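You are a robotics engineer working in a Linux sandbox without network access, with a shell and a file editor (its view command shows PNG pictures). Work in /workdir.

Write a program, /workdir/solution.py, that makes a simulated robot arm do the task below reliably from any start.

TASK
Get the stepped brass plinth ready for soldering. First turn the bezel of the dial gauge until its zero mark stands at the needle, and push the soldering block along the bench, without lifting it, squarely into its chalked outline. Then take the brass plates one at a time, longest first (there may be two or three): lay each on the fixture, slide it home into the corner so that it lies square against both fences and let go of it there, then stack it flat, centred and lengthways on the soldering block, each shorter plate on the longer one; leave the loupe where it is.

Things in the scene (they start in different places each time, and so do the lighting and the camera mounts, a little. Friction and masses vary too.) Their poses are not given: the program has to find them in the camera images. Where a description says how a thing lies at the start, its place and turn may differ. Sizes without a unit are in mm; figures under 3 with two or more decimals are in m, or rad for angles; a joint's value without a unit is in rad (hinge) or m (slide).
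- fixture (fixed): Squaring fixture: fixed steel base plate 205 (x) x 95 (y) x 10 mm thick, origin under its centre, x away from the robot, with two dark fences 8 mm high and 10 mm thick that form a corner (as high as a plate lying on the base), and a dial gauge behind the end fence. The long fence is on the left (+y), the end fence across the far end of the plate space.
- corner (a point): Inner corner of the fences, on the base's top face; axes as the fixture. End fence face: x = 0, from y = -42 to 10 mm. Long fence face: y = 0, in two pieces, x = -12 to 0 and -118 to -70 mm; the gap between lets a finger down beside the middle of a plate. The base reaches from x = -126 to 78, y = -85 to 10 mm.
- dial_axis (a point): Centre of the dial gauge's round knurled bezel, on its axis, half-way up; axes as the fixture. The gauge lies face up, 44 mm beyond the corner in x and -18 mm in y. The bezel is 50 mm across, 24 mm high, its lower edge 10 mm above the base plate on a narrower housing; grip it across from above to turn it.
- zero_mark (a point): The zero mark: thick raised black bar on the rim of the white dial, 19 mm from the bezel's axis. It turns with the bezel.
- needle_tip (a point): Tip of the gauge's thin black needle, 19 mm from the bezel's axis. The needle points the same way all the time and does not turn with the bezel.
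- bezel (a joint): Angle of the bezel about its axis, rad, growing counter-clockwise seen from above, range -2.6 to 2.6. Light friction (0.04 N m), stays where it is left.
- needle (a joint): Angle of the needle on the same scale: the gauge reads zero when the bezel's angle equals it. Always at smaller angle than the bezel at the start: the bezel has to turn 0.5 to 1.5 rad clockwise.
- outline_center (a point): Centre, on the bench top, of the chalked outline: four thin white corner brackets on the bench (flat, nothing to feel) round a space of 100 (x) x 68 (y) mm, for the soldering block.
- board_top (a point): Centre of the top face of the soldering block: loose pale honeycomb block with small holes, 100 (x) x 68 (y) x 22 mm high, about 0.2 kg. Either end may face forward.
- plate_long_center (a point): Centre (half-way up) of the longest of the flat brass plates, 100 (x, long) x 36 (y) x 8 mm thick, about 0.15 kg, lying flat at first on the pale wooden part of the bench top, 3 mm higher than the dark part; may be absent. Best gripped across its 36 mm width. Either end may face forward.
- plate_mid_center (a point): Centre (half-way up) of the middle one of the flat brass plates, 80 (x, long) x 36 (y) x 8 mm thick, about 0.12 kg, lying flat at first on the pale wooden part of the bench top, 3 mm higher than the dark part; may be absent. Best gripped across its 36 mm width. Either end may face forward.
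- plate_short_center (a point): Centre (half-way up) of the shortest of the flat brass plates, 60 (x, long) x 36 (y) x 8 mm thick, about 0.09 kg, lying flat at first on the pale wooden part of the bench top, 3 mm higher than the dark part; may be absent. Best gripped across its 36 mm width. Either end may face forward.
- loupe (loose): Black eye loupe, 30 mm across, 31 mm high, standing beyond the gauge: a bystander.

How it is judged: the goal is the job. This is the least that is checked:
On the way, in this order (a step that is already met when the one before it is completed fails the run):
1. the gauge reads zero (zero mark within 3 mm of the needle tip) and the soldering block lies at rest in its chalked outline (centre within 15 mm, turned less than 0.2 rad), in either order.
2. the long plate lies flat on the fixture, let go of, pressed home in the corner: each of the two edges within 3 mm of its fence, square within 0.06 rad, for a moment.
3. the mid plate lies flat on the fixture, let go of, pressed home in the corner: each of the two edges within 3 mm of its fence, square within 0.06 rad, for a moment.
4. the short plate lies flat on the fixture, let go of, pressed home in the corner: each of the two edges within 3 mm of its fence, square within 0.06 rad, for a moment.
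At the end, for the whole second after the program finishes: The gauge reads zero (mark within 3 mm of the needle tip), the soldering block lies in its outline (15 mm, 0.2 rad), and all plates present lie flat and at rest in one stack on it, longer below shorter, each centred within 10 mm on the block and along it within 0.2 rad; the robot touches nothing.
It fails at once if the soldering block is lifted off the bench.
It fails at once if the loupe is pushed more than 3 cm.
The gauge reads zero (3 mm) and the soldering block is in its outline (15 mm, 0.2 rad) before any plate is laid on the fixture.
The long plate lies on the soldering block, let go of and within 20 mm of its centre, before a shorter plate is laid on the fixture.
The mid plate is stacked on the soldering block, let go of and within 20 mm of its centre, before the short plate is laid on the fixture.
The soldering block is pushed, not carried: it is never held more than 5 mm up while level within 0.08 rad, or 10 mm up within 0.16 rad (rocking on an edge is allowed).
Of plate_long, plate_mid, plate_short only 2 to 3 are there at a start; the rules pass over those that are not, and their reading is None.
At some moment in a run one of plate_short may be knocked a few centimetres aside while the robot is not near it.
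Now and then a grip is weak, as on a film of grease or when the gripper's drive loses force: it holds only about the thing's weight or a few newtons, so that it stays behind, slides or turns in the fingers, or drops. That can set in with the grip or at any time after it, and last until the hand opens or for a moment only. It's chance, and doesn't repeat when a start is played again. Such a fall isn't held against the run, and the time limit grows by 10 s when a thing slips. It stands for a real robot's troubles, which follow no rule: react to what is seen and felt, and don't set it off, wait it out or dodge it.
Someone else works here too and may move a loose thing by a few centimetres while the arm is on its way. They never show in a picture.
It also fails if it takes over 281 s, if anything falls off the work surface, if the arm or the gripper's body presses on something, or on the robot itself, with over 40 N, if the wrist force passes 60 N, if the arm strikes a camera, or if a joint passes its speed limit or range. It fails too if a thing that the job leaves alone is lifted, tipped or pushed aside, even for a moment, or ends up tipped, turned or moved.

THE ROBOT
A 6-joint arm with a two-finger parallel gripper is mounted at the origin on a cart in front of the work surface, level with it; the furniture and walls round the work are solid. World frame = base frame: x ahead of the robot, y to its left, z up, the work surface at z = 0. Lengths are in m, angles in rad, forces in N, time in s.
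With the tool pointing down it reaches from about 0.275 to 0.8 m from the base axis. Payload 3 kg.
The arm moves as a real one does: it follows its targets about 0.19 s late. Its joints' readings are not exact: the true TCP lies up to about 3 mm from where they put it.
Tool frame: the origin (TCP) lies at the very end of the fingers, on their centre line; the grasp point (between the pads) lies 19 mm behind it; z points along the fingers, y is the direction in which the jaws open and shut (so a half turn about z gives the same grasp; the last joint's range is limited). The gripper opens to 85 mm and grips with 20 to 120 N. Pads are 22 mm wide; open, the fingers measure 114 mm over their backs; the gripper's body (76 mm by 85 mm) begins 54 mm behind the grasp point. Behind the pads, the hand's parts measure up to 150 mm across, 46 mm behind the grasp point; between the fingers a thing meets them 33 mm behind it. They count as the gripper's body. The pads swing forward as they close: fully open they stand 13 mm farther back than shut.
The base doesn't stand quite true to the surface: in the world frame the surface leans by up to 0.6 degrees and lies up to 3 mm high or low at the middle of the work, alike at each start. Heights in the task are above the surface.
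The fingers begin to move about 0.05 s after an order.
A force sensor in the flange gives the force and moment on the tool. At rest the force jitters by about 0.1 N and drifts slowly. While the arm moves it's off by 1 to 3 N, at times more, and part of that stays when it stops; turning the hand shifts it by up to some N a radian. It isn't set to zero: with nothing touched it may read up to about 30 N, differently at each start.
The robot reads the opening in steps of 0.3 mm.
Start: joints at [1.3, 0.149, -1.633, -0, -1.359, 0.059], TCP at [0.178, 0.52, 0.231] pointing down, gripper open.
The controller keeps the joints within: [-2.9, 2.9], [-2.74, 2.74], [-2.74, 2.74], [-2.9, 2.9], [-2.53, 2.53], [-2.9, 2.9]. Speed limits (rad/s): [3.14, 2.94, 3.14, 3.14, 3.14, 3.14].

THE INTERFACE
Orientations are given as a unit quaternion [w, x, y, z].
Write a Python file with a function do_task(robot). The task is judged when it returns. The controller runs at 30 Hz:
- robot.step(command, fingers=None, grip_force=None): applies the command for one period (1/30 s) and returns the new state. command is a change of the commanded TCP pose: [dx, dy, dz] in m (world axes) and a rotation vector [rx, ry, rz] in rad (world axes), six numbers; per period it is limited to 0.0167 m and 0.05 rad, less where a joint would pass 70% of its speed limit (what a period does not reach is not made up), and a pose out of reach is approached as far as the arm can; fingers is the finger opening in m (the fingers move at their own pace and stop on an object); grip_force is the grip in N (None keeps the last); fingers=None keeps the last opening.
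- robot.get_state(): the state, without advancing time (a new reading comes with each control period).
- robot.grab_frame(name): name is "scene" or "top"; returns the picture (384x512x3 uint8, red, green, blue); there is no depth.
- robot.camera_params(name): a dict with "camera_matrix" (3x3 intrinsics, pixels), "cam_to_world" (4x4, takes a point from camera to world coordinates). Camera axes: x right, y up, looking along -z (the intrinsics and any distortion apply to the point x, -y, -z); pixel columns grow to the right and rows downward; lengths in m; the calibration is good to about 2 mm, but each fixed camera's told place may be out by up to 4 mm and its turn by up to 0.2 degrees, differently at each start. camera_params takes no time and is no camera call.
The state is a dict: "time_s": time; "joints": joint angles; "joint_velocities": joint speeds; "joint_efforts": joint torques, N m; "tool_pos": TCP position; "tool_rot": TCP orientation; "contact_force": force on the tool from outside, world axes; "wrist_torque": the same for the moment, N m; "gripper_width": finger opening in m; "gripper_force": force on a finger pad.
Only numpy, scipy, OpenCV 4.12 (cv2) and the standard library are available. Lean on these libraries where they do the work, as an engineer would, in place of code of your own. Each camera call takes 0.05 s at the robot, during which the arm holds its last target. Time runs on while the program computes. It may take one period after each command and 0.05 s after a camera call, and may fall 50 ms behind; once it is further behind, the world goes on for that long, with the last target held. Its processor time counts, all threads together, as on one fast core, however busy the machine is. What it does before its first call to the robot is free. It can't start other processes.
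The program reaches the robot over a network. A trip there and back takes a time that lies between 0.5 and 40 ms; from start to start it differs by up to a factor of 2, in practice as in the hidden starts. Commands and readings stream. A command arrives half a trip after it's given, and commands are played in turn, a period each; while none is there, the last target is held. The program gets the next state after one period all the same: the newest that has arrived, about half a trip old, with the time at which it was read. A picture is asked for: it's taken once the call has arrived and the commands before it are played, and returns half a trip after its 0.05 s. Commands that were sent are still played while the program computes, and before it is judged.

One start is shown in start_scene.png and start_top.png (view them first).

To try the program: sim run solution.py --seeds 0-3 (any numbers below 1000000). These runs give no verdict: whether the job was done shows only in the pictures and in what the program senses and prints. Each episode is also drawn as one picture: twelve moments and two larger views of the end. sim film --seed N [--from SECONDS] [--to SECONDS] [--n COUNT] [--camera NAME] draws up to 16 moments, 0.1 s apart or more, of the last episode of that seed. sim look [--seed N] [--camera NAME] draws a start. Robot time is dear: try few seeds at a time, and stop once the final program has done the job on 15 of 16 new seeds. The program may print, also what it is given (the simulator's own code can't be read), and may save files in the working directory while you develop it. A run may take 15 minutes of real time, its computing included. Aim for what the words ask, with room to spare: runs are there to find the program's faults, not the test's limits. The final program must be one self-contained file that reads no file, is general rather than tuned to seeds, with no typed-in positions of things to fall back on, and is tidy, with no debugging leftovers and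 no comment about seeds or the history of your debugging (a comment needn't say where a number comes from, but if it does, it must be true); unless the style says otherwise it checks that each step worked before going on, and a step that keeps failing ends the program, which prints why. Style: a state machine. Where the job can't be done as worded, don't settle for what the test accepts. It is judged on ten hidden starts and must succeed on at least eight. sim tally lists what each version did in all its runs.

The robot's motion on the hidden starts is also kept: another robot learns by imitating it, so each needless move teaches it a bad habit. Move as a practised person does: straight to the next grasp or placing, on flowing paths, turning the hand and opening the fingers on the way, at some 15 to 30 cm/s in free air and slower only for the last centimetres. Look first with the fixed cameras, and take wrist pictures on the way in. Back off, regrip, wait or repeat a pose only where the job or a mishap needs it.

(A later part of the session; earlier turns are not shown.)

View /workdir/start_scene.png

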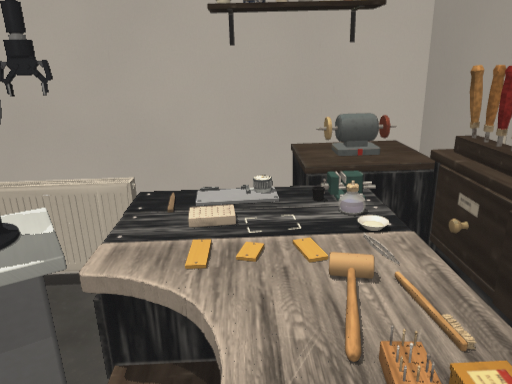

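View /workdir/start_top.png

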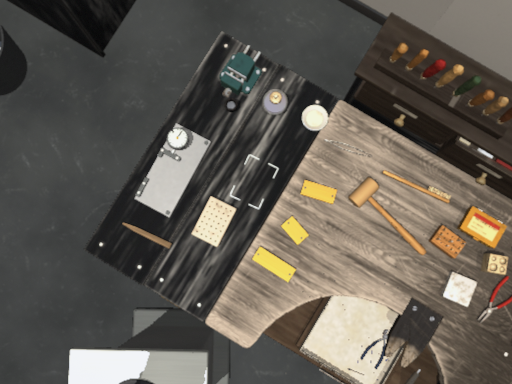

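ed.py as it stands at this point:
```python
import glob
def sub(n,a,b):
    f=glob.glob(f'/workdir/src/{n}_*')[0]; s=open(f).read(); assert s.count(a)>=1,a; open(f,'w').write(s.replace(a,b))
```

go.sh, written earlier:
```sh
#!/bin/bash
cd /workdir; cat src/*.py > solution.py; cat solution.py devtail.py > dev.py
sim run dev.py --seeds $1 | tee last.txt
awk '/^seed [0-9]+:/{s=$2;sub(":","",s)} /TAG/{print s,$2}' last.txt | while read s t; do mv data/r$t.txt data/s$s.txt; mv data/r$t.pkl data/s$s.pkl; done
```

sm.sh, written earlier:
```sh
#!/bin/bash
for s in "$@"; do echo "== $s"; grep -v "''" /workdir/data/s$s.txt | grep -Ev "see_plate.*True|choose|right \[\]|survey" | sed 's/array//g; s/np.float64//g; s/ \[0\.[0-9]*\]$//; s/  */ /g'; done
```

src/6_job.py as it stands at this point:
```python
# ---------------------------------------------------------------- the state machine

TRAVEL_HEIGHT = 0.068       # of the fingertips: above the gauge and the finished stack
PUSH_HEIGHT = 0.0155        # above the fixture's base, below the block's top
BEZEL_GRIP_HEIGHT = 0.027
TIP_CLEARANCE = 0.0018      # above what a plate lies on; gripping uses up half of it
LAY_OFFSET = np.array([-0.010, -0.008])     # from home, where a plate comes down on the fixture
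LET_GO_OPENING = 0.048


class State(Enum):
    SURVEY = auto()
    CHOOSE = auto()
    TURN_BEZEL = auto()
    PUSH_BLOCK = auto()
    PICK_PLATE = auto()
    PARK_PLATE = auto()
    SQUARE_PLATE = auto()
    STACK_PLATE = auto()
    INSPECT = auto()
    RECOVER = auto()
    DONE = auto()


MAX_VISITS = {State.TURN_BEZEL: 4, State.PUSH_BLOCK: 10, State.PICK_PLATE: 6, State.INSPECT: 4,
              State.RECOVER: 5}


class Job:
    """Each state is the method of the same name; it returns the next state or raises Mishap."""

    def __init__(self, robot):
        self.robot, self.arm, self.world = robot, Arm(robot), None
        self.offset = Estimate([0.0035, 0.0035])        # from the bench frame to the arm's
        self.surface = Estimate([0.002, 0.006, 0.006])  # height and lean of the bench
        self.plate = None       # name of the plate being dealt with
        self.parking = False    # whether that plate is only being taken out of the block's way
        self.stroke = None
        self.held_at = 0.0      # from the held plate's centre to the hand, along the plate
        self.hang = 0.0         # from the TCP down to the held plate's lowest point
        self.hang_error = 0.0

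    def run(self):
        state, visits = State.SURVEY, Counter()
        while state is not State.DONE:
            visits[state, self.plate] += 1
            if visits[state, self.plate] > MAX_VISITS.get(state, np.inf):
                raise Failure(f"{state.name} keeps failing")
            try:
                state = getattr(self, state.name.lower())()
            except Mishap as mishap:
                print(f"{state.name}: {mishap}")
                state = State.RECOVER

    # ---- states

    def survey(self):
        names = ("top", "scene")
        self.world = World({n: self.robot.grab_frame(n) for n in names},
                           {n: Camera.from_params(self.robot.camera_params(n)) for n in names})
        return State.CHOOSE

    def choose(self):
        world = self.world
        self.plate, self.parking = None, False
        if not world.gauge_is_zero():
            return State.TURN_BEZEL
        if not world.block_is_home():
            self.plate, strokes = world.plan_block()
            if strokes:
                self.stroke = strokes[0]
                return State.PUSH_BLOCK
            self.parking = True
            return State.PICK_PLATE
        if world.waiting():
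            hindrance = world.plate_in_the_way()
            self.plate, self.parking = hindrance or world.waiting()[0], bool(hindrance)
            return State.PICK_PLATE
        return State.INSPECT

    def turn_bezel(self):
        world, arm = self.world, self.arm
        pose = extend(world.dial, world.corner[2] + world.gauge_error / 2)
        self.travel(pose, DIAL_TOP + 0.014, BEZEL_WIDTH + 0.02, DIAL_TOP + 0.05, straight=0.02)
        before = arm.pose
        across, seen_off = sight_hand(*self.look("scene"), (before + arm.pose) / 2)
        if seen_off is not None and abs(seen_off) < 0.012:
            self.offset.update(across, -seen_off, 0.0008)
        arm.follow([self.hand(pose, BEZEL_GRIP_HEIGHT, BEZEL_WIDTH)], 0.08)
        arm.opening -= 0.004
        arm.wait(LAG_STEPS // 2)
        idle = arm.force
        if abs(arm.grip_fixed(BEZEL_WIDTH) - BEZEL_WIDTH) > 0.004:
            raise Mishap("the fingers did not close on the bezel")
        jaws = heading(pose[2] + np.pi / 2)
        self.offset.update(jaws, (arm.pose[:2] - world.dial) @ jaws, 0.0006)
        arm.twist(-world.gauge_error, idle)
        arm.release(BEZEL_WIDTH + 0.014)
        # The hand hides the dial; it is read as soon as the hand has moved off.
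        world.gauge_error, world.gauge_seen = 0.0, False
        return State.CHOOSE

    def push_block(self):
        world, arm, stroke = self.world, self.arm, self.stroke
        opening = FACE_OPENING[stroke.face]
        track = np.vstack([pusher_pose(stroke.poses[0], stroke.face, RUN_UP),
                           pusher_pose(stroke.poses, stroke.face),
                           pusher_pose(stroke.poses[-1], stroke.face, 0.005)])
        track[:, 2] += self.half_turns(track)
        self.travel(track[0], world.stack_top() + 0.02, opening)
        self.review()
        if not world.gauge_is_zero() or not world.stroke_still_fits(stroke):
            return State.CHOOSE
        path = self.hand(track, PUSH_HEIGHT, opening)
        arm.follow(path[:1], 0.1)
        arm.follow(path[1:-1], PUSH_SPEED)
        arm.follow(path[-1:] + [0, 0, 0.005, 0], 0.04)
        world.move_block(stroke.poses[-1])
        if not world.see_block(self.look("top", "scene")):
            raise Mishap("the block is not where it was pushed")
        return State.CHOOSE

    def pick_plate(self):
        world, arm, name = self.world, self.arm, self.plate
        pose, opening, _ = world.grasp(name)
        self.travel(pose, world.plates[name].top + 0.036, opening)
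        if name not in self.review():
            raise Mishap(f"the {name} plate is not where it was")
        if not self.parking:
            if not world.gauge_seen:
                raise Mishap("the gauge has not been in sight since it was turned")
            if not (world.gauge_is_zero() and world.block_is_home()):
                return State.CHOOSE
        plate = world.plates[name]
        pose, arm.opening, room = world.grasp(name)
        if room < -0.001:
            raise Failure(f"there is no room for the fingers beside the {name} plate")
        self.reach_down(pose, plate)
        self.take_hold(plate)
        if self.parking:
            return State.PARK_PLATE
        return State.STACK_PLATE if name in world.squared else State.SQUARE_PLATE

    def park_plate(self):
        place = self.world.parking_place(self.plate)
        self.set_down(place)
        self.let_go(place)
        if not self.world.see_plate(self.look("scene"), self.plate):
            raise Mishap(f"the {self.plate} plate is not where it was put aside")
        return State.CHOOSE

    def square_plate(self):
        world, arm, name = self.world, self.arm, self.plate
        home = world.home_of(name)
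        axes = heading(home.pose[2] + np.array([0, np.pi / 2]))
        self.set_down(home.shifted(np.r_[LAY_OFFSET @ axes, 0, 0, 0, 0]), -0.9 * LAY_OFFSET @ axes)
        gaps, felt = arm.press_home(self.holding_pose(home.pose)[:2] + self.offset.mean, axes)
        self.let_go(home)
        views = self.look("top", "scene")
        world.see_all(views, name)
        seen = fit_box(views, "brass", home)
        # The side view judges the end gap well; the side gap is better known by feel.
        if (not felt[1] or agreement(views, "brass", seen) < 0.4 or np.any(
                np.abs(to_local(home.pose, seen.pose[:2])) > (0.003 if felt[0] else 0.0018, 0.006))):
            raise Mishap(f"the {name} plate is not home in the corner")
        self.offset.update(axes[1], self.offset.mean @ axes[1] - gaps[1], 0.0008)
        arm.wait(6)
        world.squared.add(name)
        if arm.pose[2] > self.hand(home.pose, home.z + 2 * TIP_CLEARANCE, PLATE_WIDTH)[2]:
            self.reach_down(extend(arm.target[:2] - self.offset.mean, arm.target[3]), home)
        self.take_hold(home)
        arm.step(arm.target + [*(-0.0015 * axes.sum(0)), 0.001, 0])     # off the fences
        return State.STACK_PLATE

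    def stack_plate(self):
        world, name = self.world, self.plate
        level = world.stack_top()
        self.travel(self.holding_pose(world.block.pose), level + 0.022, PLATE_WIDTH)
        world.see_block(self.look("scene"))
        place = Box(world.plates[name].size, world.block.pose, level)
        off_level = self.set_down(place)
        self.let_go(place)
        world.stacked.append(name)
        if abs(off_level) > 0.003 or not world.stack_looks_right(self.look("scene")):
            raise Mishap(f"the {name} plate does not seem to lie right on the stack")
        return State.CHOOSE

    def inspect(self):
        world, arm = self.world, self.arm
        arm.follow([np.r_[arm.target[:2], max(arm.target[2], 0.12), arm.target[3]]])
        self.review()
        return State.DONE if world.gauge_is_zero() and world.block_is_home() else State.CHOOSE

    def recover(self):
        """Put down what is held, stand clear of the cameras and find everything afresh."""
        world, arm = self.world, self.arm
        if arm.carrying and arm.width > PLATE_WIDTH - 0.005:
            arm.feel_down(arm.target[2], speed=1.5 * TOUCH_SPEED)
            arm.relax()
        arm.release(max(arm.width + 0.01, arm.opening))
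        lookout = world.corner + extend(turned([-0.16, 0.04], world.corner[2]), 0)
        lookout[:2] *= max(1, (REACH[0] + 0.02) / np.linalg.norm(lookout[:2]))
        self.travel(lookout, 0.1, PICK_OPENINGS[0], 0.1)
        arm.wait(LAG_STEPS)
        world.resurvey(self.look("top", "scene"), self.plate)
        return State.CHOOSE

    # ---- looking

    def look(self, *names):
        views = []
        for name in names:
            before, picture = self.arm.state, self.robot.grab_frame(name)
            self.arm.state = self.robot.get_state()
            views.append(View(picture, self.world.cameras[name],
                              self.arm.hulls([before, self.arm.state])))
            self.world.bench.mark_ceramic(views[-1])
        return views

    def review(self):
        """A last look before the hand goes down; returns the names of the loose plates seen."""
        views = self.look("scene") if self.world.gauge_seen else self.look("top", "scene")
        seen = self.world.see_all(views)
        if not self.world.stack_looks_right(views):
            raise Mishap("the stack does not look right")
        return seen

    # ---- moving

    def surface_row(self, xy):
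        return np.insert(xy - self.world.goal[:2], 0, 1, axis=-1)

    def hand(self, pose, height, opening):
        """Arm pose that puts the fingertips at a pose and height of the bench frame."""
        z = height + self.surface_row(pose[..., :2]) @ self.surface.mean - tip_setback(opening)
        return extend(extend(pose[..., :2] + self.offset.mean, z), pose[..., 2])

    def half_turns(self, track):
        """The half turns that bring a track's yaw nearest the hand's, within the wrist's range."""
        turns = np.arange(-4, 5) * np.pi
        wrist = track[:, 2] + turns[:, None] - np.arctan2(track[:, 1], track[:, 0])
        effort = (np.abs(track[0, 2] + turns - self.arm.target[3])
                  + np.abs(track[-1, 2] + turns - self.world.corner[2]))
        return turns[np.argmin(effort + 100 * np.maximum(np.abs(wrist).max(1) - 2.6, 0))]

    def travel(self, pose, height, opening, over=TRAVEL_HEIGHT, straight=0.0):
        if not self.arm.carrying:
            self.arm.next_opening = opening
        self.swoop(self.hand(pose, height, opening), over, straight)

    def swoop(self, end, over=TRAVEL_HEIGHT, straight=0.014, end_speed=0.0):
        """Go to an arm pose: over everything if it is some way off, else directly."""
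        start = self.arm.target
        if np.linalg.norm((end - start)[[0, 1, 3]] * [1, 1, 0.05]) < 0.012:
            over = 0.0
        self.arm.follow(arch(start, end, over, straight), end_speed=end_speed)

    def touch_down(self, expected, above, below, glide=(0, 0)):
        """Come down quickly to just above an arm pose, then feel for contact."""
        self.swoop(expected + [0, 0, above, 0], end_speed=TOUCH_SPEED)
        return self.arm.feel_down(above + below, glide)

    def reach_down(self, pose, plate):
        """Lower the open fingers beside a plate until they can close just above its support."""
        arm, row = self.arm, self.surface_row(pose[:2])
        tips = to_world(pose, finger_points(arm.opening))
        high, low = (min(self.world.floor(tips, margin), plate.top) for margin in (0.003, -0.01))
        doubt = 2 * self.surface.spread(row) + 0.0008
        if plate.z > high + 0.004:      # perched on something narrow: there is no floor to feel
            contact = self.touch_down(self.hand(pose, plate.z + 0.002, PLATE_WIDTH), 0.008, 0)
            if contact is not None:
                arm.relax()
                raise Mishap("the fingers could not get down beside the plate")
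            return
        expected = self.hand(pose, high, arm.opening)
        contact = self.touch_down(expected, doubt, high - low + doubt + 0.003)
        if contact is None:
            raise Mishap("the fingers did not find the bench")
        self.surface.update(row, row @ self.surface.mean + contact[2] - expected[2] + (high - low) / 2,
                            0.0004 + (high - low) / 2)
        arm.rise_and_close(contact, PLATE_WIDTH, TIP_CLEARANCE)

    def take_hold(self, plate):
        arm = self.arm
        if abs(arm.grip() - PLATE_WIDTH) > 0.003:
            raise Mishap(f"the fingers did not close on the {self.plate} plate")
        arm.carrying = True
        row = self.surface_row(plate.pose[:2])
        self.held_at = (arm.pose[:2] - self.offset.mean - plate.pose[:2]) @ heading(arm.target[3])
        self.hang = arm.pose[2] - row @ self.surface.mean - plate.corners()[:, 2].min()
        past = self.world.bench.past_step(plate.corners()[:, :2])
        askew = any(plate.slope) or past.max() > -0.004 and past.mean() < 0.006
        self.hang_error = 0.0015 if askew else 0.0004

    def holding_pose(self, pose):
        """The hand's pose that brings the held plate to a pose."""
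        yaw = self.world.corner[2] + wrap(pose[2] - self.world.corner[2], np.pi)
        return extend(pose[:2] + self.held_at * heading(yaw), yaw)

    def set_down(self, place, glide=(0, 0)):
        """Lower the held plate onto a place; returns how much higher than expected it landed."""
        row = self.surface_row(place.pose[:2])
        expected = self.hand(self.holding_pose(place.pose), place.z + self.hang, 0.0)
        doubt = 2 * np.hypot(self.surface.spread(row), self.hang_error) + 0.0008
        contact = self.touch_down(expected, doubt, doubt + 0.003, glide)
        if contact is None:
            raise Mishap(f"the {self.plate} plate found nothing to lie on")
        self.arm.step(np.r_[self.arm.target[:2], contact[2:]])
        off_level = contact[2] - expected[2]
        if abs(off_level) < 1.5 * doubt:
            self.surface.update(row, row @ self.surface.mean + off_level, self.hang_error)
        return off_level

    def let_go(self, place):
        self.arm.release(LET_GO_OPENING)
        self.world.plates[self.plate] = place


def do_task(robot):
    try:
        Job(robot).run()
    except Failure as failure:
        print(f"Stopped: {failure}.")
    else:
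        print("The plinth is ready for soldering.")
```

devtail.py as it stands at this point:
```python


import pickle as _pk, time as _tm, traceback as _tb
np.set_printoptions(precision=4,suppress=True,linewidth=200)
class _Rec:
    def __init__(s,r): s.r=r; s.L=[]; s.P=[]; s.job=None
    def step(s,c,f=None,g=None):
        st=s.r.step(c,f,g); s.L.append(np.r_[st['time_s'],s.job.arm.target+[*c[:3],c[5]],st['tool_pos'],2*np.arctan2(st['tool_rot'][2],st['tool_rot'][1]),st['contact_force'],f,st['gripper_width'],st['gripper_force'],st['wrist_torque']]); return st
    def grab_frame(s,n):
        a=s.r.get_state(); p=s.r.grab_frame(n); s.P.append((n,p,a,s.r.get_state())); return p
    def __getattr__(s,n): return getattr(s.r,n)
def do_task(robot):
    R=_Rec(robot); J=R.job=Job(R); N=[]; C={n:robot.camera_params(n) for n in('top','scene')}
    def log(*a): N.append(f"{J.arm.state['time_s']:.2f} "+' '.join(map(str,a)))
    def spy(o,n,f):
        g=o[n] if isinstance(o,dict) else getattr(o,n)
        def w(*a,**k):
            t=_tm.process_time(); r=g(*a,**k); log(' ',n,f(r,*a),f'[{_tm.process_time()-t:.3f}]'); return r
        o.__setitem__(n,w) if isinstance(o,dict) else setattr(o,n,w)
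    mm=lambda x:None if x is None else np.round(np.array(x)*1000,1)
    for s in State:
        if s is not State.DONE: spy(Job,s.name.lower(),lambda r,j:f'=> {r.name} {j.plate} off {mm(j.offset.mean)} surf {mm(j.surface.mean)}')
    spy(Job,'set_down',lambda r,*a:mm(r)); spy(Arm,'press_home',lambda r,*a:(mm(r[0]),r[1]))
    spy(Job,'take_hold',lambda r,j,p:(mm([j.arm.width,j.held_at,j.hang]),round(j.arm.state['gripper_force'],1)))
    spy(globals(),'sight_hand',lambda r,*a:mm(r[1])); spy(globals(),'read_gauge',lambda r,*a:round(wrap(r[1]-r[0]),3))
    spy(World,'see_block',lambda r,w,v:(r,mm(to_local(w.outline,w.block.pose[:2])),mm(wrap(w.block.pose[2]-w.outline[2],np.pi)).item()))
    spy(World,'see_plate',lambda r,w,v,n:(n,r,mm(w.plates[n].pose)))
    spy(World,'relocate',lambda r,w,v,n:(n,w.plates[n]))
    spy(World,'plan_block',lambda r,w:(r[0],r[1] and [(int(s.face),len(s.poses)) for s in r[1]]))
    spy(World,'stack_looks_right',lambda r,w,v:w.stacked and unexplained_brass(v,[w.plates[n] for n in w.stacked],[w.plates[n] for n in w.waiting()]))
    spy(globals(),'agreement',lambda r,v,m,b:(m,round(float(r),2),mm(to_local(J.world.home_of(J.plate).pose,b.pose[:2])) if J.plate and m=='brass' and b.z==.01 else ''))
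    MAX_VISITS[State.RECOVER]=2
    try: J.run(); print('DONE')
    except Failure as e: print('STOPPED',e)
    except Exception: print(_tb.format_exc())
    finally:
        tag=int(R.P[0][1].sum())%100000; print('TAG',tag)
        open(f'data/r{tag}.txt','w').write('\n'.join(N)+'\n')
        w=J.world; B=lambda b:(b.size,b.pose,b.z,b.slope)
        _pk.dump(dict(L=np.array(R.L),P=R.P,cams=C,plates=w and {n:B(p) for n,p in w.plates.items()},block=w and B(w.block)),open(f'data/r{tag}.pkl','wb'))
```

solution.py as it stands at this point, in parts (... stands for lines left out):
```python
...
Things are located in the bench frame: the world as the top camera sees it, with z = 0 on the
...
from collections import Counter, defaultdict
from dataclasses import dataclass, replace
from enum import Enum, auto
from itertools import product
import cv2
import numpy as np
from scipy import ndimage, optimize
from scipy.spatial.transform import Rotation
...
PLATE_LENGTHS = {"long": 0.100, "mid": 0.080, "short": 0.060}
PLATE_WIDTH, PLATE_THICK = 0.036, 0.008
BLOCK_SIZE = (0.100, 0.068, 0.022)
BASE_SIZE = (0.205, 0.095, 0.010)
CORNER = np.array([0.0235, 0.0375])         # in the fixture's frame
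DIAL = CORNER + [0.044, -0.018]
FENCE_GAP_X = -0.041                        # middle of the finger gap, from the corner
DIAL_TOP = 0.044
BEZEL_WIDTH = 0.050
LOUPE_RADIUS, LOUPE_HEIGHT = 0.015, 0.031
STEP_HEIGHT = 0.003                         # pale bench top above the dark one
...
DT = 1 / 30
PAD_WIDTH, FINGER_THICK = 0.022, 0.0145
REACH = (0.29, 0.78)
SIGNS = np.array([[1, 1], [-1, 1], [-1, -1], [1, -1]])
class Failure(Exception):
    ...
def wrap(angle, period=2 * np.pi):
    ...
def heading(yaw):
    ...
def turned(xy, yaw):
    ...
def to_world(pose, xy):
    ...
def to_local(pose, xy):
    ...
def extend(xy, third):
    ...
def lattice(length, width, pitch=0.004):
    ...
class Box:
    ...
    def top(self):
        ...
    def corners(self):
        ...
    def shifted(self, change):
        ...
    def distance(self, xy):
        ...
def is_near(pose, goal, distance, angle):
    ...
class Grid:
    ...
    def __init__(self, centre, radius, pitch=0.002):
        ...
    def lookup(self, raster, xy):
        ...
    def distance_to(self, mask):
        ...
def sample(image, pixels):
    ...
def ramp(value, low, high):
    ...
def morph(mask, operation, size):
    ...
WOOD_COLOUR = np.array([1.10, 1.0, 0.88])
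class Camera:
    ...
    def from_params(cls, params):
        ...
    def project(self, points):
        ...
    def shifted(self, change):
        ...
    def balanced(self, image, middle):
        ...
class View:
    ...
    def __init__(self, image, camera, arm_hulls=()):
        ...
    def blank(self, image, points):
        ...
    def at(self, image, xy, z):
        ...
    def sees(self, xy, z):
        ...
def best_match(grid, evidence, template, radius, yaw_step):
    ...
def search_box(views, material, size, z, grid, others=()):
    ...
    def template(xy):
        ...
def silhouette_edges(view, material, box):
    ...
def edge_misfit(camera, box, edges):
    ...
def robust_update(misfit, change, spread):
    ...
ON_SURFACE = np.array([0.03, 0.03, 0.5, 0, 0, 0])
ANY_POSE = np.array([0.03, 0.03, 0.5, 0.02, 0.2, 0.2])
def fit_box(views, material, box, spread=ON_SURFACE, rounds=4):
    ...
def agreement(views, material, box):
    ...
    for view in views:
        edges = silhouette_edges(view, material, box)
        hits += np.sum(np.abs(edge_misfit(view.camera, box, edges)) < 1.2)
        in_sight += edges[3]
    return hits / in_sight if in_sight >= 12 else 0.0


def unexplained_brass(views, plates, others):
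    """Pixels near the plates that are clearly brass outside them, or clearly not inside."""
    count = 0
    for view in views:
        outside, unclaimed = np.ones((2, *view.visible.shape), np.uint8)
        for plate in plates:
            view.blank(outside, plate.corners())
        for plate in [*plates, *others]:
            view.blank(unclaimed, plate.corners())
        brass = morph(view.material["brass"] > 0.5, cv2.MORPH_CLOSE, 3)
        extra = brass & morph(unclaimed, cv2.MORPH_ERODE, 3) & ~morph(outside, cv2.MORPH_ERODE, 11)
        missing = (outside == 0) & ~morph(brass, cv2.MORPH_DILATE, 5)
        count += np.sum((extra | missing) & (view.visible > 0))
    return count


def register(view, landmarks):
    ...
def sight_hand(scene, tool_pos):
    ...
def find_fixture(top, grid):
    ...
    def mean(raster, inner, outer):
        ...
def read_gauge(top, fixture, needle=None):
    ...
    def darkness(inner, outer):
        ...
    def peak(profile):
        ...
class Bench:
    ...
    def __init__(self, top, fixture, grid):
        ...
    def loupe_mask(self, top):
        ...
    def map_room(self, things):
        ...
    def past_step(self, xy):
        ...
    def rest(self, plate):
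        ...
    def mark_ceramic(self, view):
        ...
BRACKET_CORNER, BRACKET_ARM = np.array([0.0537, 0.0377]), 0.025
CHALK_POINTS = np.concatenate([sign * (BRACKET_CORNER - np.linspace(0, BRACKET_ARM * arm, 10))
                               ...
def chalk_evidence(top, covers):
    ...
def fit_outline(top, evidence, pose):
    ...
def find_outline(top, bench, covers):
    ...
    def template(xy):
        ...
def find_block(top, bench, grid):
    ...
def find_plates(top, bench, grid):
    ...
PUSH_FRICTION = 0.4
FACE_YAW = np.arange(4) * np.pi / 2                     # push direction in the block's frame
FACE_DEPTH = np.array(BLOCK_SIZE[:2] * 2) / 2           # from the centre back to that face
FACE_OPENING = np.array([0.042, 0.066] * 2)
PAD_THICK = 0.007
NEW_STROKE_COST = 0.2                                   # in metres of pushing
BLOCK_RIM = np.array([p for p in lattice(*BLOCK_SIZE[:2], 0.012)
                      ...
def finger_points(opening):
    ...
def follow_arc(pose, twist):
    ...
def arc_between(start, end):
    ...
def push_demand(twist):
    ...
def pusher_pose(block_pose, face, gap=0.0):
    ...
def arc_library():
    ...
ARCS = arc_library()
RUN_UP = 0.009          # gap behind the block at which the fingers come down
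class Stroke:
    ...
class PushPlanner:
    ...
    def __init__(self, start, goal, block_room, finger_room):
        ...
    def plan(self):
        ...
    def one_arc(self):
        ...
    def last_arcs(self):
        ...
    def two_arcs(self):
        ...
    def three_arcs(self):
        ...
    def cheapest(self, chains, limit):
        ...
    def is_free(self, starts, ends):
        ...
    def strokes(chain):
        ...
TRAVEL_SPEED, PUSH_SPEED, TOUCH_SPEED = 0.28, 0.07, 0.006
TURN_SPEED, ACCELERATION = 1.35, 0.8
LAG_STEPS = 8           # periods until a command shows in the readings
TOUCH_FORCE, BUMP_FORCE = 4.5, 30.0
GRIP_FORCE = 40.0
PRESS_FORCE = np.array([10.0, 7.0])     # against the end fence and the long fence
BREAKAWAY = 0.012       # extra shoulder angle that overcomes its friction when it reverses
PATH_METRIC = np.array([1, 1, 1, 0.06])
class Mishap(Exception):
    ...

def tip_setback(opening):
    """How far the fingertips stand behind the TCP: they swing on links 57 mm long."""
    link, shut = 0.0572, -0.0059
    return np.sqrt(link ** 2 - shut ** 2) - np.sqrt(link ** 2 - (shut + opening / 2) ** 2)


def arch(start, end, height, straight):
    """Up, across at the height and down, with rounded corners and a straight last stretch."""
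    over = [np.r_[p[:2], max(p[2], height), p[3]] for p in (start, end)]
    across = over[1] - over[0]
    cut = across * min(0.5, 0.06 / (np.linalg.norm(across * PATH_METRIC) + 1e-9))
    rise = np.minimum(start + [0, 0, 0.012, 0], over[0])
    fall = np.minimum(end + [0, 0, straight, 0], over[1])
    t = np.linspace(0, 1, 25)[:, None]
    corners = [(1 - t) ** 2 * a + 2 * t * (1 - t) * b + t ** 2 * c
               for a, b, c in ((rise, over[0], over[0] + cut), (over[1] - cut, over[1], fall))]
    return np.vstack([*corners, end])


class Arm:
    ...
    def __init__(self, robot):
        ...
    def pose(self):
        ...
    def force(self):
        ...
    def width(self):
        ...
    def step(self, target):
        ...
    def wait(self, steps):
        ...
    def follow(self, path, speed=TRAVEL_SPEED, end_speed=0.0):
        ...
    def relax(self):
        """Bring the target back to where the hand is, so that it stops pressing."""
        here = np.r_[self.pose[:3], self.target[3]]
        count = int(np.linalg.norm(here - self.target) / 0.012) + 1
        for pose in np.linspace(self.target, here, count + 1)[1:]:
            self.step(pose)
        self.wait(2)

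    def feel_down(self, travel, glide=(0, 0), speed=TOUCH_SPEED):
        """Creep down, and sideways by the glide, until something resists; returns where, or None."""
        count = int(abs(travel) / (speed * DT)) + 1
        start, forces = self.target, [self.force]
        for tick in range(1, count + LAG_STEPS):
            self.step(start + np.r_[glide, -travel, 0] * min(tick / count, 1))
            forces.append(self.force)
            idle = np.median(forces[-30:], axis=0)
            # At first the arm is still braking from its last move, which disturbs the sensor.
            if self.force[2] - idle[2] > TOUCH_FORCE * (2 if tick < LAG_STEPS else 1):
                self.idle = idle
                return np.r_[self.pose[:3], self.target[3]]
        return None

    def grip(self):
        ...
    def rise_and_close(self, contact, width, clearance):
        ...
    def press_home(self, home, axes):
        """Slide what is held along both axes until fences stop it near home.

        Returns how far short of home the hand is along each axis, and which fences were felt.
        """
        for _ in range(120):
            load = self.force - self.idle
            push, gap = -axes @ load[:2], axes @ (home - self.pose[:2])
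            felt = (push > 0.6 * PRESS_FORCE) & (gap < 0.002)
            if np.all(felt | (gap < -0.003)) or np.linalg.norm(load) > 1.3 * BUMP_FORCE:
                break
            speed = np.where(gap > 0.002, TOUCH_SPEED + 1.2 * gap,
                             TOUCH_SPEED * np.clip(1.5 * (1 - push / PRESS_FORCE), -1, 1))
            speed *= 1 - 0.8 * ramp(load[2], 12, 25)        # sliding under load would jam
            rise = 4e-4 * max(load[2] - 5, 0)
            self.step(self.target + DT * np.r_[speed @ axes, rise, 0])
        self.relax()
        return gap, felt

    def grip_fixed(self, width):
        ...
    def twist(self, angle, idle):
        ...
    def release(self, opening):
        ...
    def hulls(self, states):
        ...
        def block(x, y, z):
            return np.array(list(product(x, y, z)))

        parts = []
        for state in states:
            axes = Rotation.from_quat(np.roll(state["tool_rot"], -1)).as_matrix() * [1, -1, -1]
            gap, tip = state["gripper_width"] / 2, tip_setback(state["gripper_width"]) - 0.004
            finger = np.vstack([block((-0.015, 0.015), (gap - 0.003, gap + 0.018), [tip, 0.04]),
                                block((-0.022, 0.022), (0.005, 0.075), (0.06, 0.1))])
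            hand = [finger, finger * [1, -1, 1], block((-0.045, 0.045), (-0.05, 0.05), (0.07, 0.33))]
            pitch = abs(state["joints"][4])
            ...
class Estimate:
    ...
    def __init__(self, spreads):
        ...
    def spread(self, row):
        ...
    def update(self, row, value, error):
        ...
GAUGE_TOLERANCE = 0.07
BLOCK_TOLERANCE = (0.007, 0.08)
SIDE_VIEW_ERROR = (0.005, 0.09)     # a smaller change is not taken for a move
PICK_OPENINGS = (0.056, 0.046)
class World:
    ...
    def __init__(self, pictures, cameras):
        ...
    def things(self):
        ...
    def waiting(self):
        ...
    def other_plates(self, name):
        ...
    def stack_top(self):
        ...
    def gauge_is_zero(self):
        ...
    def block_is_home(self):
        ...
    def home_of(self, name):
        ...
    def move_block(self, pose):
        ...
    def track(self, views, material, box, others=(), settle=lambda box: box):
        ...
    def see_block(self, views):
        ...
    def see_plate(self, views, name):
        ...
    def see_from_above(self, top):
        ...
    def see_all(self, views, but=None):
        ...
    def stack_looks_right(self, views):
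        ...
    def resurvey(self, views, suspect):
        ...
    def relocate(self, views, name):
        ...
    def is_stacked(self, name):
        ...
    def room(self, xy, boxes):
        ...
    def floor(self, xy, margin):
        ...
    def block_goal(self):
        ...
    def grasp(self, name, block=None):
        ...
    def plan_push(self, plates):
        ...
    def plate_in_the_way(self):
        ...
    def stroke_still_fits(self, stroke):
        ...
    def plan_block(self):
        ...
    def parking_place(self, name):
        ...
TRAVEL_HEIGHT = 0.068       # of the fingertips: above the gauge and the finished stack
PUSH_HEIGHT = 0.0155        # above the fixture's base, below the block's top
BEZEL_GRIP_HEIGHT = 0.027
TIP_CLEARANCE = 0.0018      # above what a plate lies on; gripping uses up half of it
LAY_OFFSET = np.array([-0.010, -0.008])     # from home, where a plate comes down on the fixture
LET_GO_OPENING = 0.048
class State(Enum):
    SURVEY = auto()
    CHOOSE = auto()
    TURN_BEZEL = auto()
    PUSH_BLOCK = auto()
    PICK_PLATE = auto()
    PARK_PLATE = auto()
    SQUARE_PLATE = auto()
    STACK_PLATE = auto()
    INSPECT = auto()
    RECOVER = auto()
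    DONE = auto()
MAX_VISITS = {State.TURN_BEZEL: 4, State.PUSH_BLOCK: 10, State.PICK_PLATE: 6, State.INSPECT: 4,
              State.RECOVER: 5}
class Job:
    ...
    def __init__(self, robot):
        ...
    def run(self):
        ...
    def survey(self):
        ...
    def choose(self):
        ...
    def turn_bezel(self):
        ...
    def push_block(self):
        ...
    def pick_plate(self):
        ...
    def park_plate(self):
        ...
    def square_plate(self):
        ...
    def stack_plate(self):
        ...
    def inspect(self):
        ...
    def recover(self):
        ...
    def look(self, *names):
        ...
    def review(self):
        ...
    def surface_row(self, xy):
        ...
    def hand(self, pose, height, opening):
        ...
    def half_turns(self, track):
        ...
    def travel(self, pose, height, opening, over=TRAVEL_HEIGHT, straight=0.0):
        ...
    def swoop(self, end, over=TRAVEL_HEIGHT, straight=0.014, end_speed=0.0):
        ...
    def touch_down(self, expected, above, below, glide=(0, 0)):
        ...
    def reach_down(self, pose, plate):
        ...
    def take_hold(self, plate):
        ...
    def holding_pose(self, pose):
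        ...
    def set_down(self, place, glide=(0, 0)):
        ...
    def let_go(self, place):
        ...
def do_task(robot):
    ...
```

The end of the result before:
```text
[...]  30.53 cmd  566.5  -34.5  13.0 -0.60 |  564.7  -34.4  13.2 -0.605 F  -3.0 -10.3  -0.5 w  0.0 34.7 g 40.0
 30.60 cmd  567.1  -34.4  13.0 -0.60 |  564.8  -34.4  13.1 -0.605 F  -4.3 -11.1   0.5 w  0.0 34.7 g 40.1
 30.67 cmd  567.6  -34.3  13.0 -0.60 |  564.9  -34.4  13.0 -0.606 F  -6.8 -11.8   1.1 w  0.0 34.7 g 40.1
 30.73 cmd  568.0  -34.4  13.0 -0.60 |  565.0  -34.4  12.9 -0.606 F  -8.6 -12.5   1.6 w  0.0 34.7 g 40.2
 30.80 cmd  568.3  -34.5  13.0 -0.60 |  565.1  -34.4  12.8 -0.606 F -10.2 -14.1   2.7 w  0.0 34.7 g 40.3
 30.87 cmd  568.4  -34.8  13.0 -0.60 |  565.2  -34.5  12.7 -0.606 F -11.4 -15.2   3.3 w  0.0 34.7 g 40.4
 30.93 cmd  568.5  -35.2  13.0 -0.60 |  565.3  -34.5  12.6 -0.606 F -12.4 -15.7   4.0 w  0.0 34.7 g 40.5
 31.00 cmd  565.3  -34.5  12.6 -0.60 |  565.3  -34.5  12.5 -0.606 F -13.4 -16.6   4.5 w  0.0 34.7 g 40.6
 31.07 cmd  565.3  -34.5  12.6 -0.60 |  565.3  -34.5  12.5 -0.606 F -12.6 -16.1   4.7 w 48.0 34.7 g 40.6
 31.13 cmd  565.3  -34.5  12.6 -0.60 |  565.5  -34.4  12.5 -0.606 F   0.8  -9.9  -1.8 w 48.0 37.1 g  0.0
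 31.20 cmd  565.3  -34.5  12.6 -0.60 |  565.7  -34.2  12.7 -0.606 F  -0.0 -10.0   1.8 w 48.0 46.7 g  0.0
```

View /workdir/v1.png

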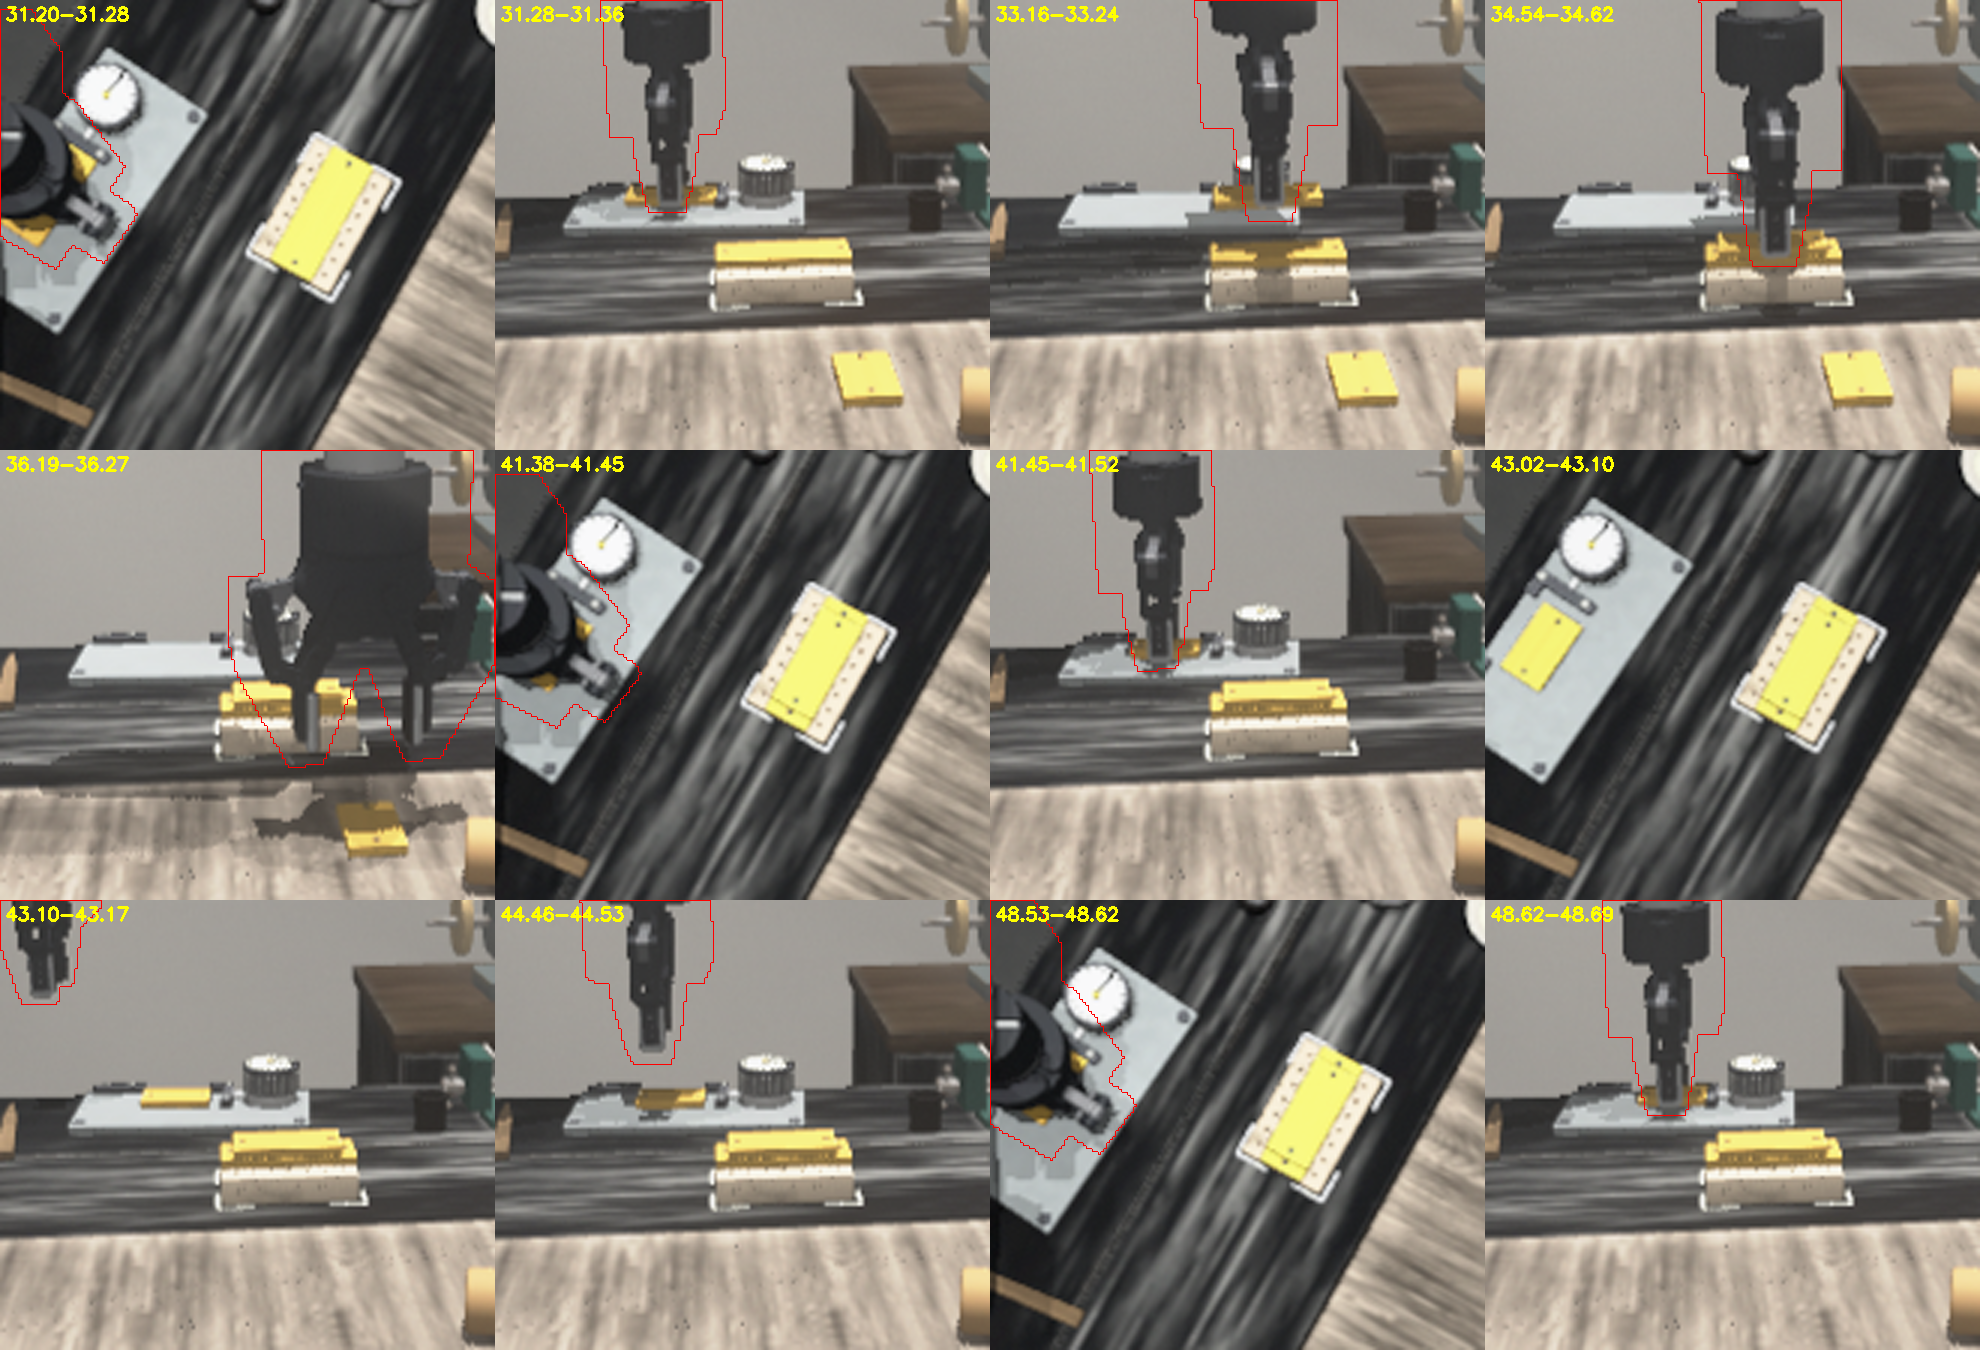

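```bash
cd /workdir; python3 - <<'E'
from ed import sub
sub(4,'''def arch(start, end, height, straight):
    """Up, across at the height and down, with rounded corners and a straight last stretch."""
    over = [np.r_[p[:2], max(p[2], height), p[3]] for p in (start, end)]
''','''def arch(start, end, height, straight, slant):
    """Up, across at the height and down, with rounded corners and a straight last stretch.

    The way down leans by the slant: its sideways offset per unit of height.
    """
    up, down = np.array([0, 0, 1, 0]), np.r_[slant, 1, 0]
    climb, drop = max(height - start[2], 0), max(height - end[2], 0)
    over = start + up * climb, end + down * drop
''')
sub(4,'''    rise = np.minimum(start + [0, 0, 0.012, 0], over[0])
    fall = np.minimum(end + [0, 0, straight, 0], over[1])
''','''    rise, fall = start + up * min(climb, 0.012), end + down * min(drop, straight)
''')
sub(4,'''travel, glide=(0, 0), speed=TOUCH_SPEED):
        """Creep down, and sideways by the glide, until something resists; returns where, or None."""''','''travel, slant=(0, 0), speed=TOUCH_SPEED):
        """Creep down until something resists; returns where, or None."""''')
sub(4,'start + np.r_[glide, -travel, 0] * min','start - np.r_[slant, 1, 0] * travel * min')
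sub(4,'''        for _ in range(120):
''','''        level, lift = self.pose[2], 0.0008
        for _ in range(120):
''')
sub(4,'''            rise = 4e-4 * max(load[2] - 5, 0)
            self.step(self.target + DT * np.r_[speed @ axes, rise, 0])
''','''            lift = lift + 3e-4 * DT * (load[2] - 6) if load[2] > 6 else 0.85 * lift
            self.step(np.r_[self.target[:2] + DT * speed @ axes, level + lift, self.target[3]])
''')
sub(4,'1.3 * BUMP_FORCE','1.4 * BUMP_FORCE')
sub(4,'''            finger = np.vstack([block((-0.015, 0.015), (gap - 0.003, gap + 0.018), [tip, 0.04]),
                                block((-0.022, 0.022), (0.005, 0.075), (0.06, 0.1))])
            hand = [finger, finger * [1, -1, 1], block((-0.045, 0.045), (-0.05, 0.05), (0.07, 0.33))]
''','''            pad = block((-0.015, 0.015), (gap - 0.003, gap + 0.018), (tip, 0.036))
            links = np.vstack([pad[1::2], block((-0.022, 0.022), (0.005, 0.075), (0.06, 0.1))])
            hand = [part * [1, side, 1] for part in (pad, links) for side in (1, -1)]
            hand.append(block((-0.043, 0.043), (-0.048, 0.048), (0.07, 0.33)))
''')
sub(6,'LAY_OFFSET = np.array([-0.010, -0.008])     # from home, where a plate comes down on the fixture','''LAY_OFFSET = np.array([-0.007, -0.006])     # from home, where a plate lands on the fixture
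LAY_SLANT = np.array([-0.5, -0.9])          # it glides in, already heading for the corner''')
sub(6,'-0.9 * LAY_OFFSET @ axes','LAY_SLANT @ axes')
sub(6,'glide=(0, 0)','slant=(0, 0)'); sub(6,', glide)',', slant)')
sub(6,'straight=0.014, end_speed=0.0','straight=0.014, slant=(0, 0), end_speed=0.0')
sub(6,'arch(start, end, over, straight)','arch(start, end, over, straight, slant)')
sub(6,'self.swoop(expected + [0, 0, above, 0], end_speed','self.swoop(expected + np.r_[slant, 1, 0] * above, slant=slant, end_speed')
s=open('src/6_job.py').read()
a=s.index('        seen = fit_box(views, "brass", home)'); b=s.index('            raise Mishap(f"the {name} plate is not home')
s=s[:a]+'''        # The side view judges the end gap well; the side gap is better known by feel.
        if not felt[1] or abs(lengthwise_error(views[-1], home)) > (0.003 if felt[0] else 0.0018):
'''+s[b:]
open('src/6_job.py','w').write(s)
sub(6,'not world.stack_looks_right(self.look("scene"))','abs(lengthwise_error(*self.look("scene"), place)) > 0.005')
sub(2,'''def unexplained_brass(''','''def lengthwise_error(scene, plate):
    """How far along its length a plate is seen from its place, judged by its two ends alone."""
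    half, edge = plate.size[0] / 2, plate.size[1] / 2
    # Along the far edge only background shows beyond the ends, even on a longer plate.
    far = -np.sign(to_local(plate.pose, scene.camera.place[:2])[1]) * edge
    along = np.arange(-half - 0.02, half + 0.02, 0.0002)
    line = to_world(plate.pose, np.stack(np.broadcast_arrays(along, far), 1))
    brass = along[scene.at(scene.material["brass"], line, plate.z + 0.45 * PLATE_THICK) > 0.5]
    if not len(brass) or abs(np.ptp(brass) - 2 * half) > 0.009:
        return np.inf
    return (brass[0] + brass[-1]) / 2


def unexplained_brass(''')
s=open('devtail.py').read().replace("    MAX_VISITS","    spy(globals(),'lengthwise_error',lambda r,*a:mm(r))\n    MAX_VISITS"); open('devtail.py','w').write(s)
E
sed -i 's/|survey"/|survey|agreement|=> "/' sm.sh
./go.sh 7-10; ./sm.sh 7 8 9 10
```

```text
seed 7: ran (55.16 s, 1.02 s of it while the program computed)
  peaks (forces smoothed over 0.04 s; joint_speed as a share of its limit): {'wrist_N': 23.38, 'joint_speed': 0.57}; upsets: ['plate_short knocked at 13.7 s']
  printed:
    SQUARE_PLATE: the plate slipped out of the fingers
    DONE
    TAG 82253
seed 8: ran (55.79 s, 1.06 s of it while the program computed)
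  peaks (forces smoothed over 0.04 s; joint_speed as a share of its limit): {'wrist_N': 43.31, 'joint_speed': 0.49}; upsets: ['solder_board was moved 16 mm at 3.9 s', 'plate_short knocked at 27.4 s']
  printed:
    PICK_PLATE: the stack does not look right
    DONE
    TAG 63673
seed 9: ran (40.38 s, 0.71 s of it while the program computed)
  peaks (forces smoothed over 0.04 s; joint_speed as a share of its limit): {'wrist_N': 37.58, 'joint_speed': 0.58}; upsets: ['solder_board was moved 22 mm at 7.8 s']
  printed:
    DONE
    TAG 20109
seed 10: ran (31.07 s, 0.79 s of it while the program computed)
  peaks (forces smoothed over 0.04 s; joint_speed as a share of its limit): {'wrist_N': 16.99, 'joint_speed': 0.34}
  printed:
    SQUARE_PLATE: the plate slipped out of the fingers
    STOPPED the soldering block is not to be seen
    TAG 89121
seed 7 drawn, picture: /workdir/pics/film_29_7.png
seed 8 drawn, picture: /workdir/pics/film_29_8.png
seed 9 drawn, picture: /workdir/pics/film_29_9.png
seed 10 drawn, picture: /workdir/pics/film_29_10.png
4 run
== 7
0.00 read_gauge 1.2
4.15 sight_hand -0.5
7.45 plan_block (None, [(0, 130)])
9.14 see_block (True, ([-127.8, -7.2]), -21.4)
9.14 read_gauge -0.009
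12.00 see_block (True, ([-1. , -0.7]), 28.4)
13.55 see_block (True, ([-1. , -0.7]), 28.4)
15.42 take_hold (([34.7, 5.4, 0.7]), 39.7)
18.95 set_down -0.8
19.95 press_home (([1.3, 0. ]), ([ True, True]))
20.27 see_block (True, ([-1.6, 0.3]), 10.5)
20.27 lengthwise_error -0.9
20.74 take_hold (([34.7, 4.2, 1.3]), 39.6)
22.18 see_block (True, ([-1.6, 0.3]), 10.5)
23.38 set_down 0.2
23.62 lengthwise_error -0.1
25.10 see_block (True, ([-1.6, 0.3]), 10.5)
25.10 stack_looks_right 0
27.00 take_hold (([34.7, 0.2, 0.6]), 39.9)
30.06 see_block (True, ([-1.7, 0.2]), 9.4)
30.06 read_gauge -0.01
30.06 relocate ('mid', Box(size=(0.08, 0.036, 0.008), pose=([ 0.4368, -0.3441, 0.8204]), z=(0.003), slope=(0.0, 0.0)))
30.06 stack_looks_right 0
32.47 see_block (True, ([-1.7, 0.2]), 9.4)
32.47 stack_looks_right 0
34.30 take_hold (([34.7, 0.2, 0.6]), 39.9)
37.20 set_down -0.0
38.30 press_home (([0.6, 0. ]), ([ True, True]))
38.62 see_block (True, ([-1.7, 0.2]), 7.7)
38.62 lengthwise_error -1.3
39.09 take_hold (([34.7, -0.2, 1.3]), 39.5)
40.50 see_block (True, ([-1.7, 0.2]), 7.7)
41.63 set_down -0.0
41.88 lengthwise_error 0.2
43.52 see_block (True, ([-1.7, 0.2]), 7.7)
43.52 stack_looks_right 0
45.42 take_hold (([34.7, -2.5, 0.8]), 40.0)
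48.52 set_down -0.1
49.58 press_home (([0.6, 0. ]), ([ True, True]))
49.90 see_block (True, ([-1.6, 0.5]), 6.2)
49.90 lengthwise_error 0.5
50.37 take_hold (([34.7, -2.9, 1.3]), 39.9)
51.75 see_block (True, ([-1.6, 0.5]), 6.2)
52.88 set_down -0.1
53.13 lengthwise_error 1.4
53.85 see_block (True, ([-1.6, 0.5]), 6.2)
53.85 stack_looks_right 1
== 8
0.00 read_gauge 0.675
4.15 sight_hand 0.2
7.42 plan_block (None, [(3, 45), (0, 52)])
8.93 see_block (True, ([-48.7, 59.3]), 90.0)
8.93 plan_block (None, [(3, 65), (0, 32)])
9.82 see_block (True, ([-48.7, 59.3]), 90.4)
11.73 see_block (True, ([-31. , 0.3]), 99.6)
11.73 plan_block (None, [(0, 33)])
13.45 see_block (True, ([-30.9, 0.4]), 101.8)
14.93 see_block (True, ([-1.2, 0.3]), 34.0)
16.12 see_block (True, ([-1.9, 0.8]), -1.1)
16.12 read_gauge 0.004
18.02 take_hold (([34.7, 4.9, 0.6]), 39.8)
21.42 set_down -0.9
22.35 press_home (([1.2, 0.4]), ([ True, True]))
22.67 see_block (True, ([-1.9, 0.5]), 9.7)
22.67 lengthwise_error 0.5
23.13 take_hold (([34.7, 3.8, 0.6]), 40.3)
24.57 see_block (True, ([-1.9, 0.5]), 9.7)
25.77 set_down 0.0
26.02 lengthwise_error 1.0
27.59 see_block (True, ([5.8, 0.2]), -91.2)
27.59 stack_looks_right 13
30.52 see_block (True, ([-2. , 0.2]), 4.6)
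30.52 read_gauge 0.005
30.52 relocate ('mid', Box(size=(0.08, 0.036, 0.008), pose=([ 0.3586, -0.4307, -1.6084]), z=(0.003), slope=(0.0, 0.0)))
30.52 stack_looks_right 0
33.24 see_block (True, ([3.8, 0.9]), -118.2)
33.24 stack_looks_right 8
35.11 take_hold (([34.7, -0.7, 0.7]), 39.9)
38.38 set_down -0.1
39.44 press_home (([0.9, 0.2]), ([ True, True]))
39.76 see_block (True, ([-1.9, 0.3]), 3.9)
39.76 lengthwise_error 1.6
40.23 take_hold (([34.7, -1.5, 1.3]), 39.9)
41.64 see_block (True, ([-1.9, 0.3]), 3.9)
42.77 set_down -0.1
43.02 lengthwise_error 1.6
44.21 see_block (True, ([-1.9, 0.3]), 3.9)
44.21 stack_looks_right 0
46.21 take_hold (([34.7, -2.7, 0.8]), 40.3)
49.17 set_down -0.2
50.21 press_home (([ 0.8, -0.2]), ([ True, True]))
50.53 see_block (True, ([-1.9, 0.3]), 7.3)
50.53 lengthwise_error 0.5
51.00 take_hold (([34.7, -3.5, 1.2]), 40.0)
52.38 see_block (True, ([-1.9, 0.3]), 7.3)
53.52 set_down -0.2
53.77 lengthwise_error 0.8
54.48 see_block (True, ([-1.9, 0.3]), 7.3)
54.48 stack_looks_right 1
== 9
0.00 read_gauge 1.046
4.03 sight_hand -4.5
7.20 plan_block (None, [(0, 181)])
8.63 see_block (True, ([-165.4, -8.7]), -722.0)
8.63 read_gauge -0.023
8.63 plan_block (None, [(0, 163), (1, 53)])
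9.47 see_block (True, ([-165.4, -8.7]), -722.0)
12.98 see_block (True, ([-15.6, -44.4]), -87.2)
12.98 plan_block (None, [(1, 49)])
14.65 see_block (True, ([-15.6, -44.4]), -87.2)
16.35 see_block (True, ([-0. , -1.5]), -21.4)
17.55 see_block (True, ([-0. , -1.5]), -21.4)
19.45 take_hold (([34.7, 5.5, 0.6]), 39.9)
22.92 set_down -0.9
23.72 press_home (([1.7, 0.6]), ([ True, True]))
24.02 see_block (True, ([-2.9, -0.9]), 2.0)
24.02 lengthwise_error 0.5
24.46 take_hold (([34.7, 4.5, 0.6]), 40.3)
25.96 see_block (True, ([-2.9, -0.9]), 2.0)
27.16 set_down -0.2
27.39 lengthwise_error 1.4
29.02 see_block (True, ([-2.9, -0.9]), 2.0)
29.02 stack_looks_right 0
30.93 take_hold (([34.7, 0.5, 0.5]), 39.7)
33.76 set_down 0.0
34.79 press_home (([1. , 0.3]), ([ True, True]))
35.10 see_block (True, ([-2.9, -1. ]), 2.6)
35.10 lengthwise_error -1.0
35.53 take_hold (([34.7, -0.3, 1. ]), 39.9)
36.97 see_block (True, ([-2.9, -1. ]), 2.6)
38.10 set_down -0.0
38.33 lengthwise_error -0.1
39.07 see_block (True, ([-2.9, -1. ]), 2.6)
39.07 stack_looks_right 0
== 10
0.00 read_gauge 0.813
4.27 sight_hand 0.5
7.20 plan_block (None, [(0, 128)])
8.87 see_block (True, ([-124.8, 11.3]), 53.2)
8.87 read_gauge -0.015
11.70 see_block (True, ([-1.8, -0.8]), 28.3)
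13.35 see_block (True, ([-1.8, -0.8]), 28.3)
15.28 take_hold (([34.7, 5.4, 0.7]), 39.8)
18.62 set_down -0.7
19.58 press_home (([1.2, 0.1]), ([ True, True]))
19.92 see_block (True, ([-2.2, 0.7]), 21.0)
19.92 lengthwise_error -0.4
20.38 take_hold (([34.7, 4.3, 1.1]), 39.8)
21.70 see_block (True, ([-2.2, 0.7]), 21.0)
22.93 set_down 0.2
23.18 lengthwise_error 2.8
24.77 see_block (True, ([-2.2, 0.7]), 21.0)
24.77 stack_looks_right 0
26.63 take_hold (([34.7, -0.7, 0.7]), 39.9)
29.60 see_block (False, ([-2.2, 0.7]), 21.0)
```

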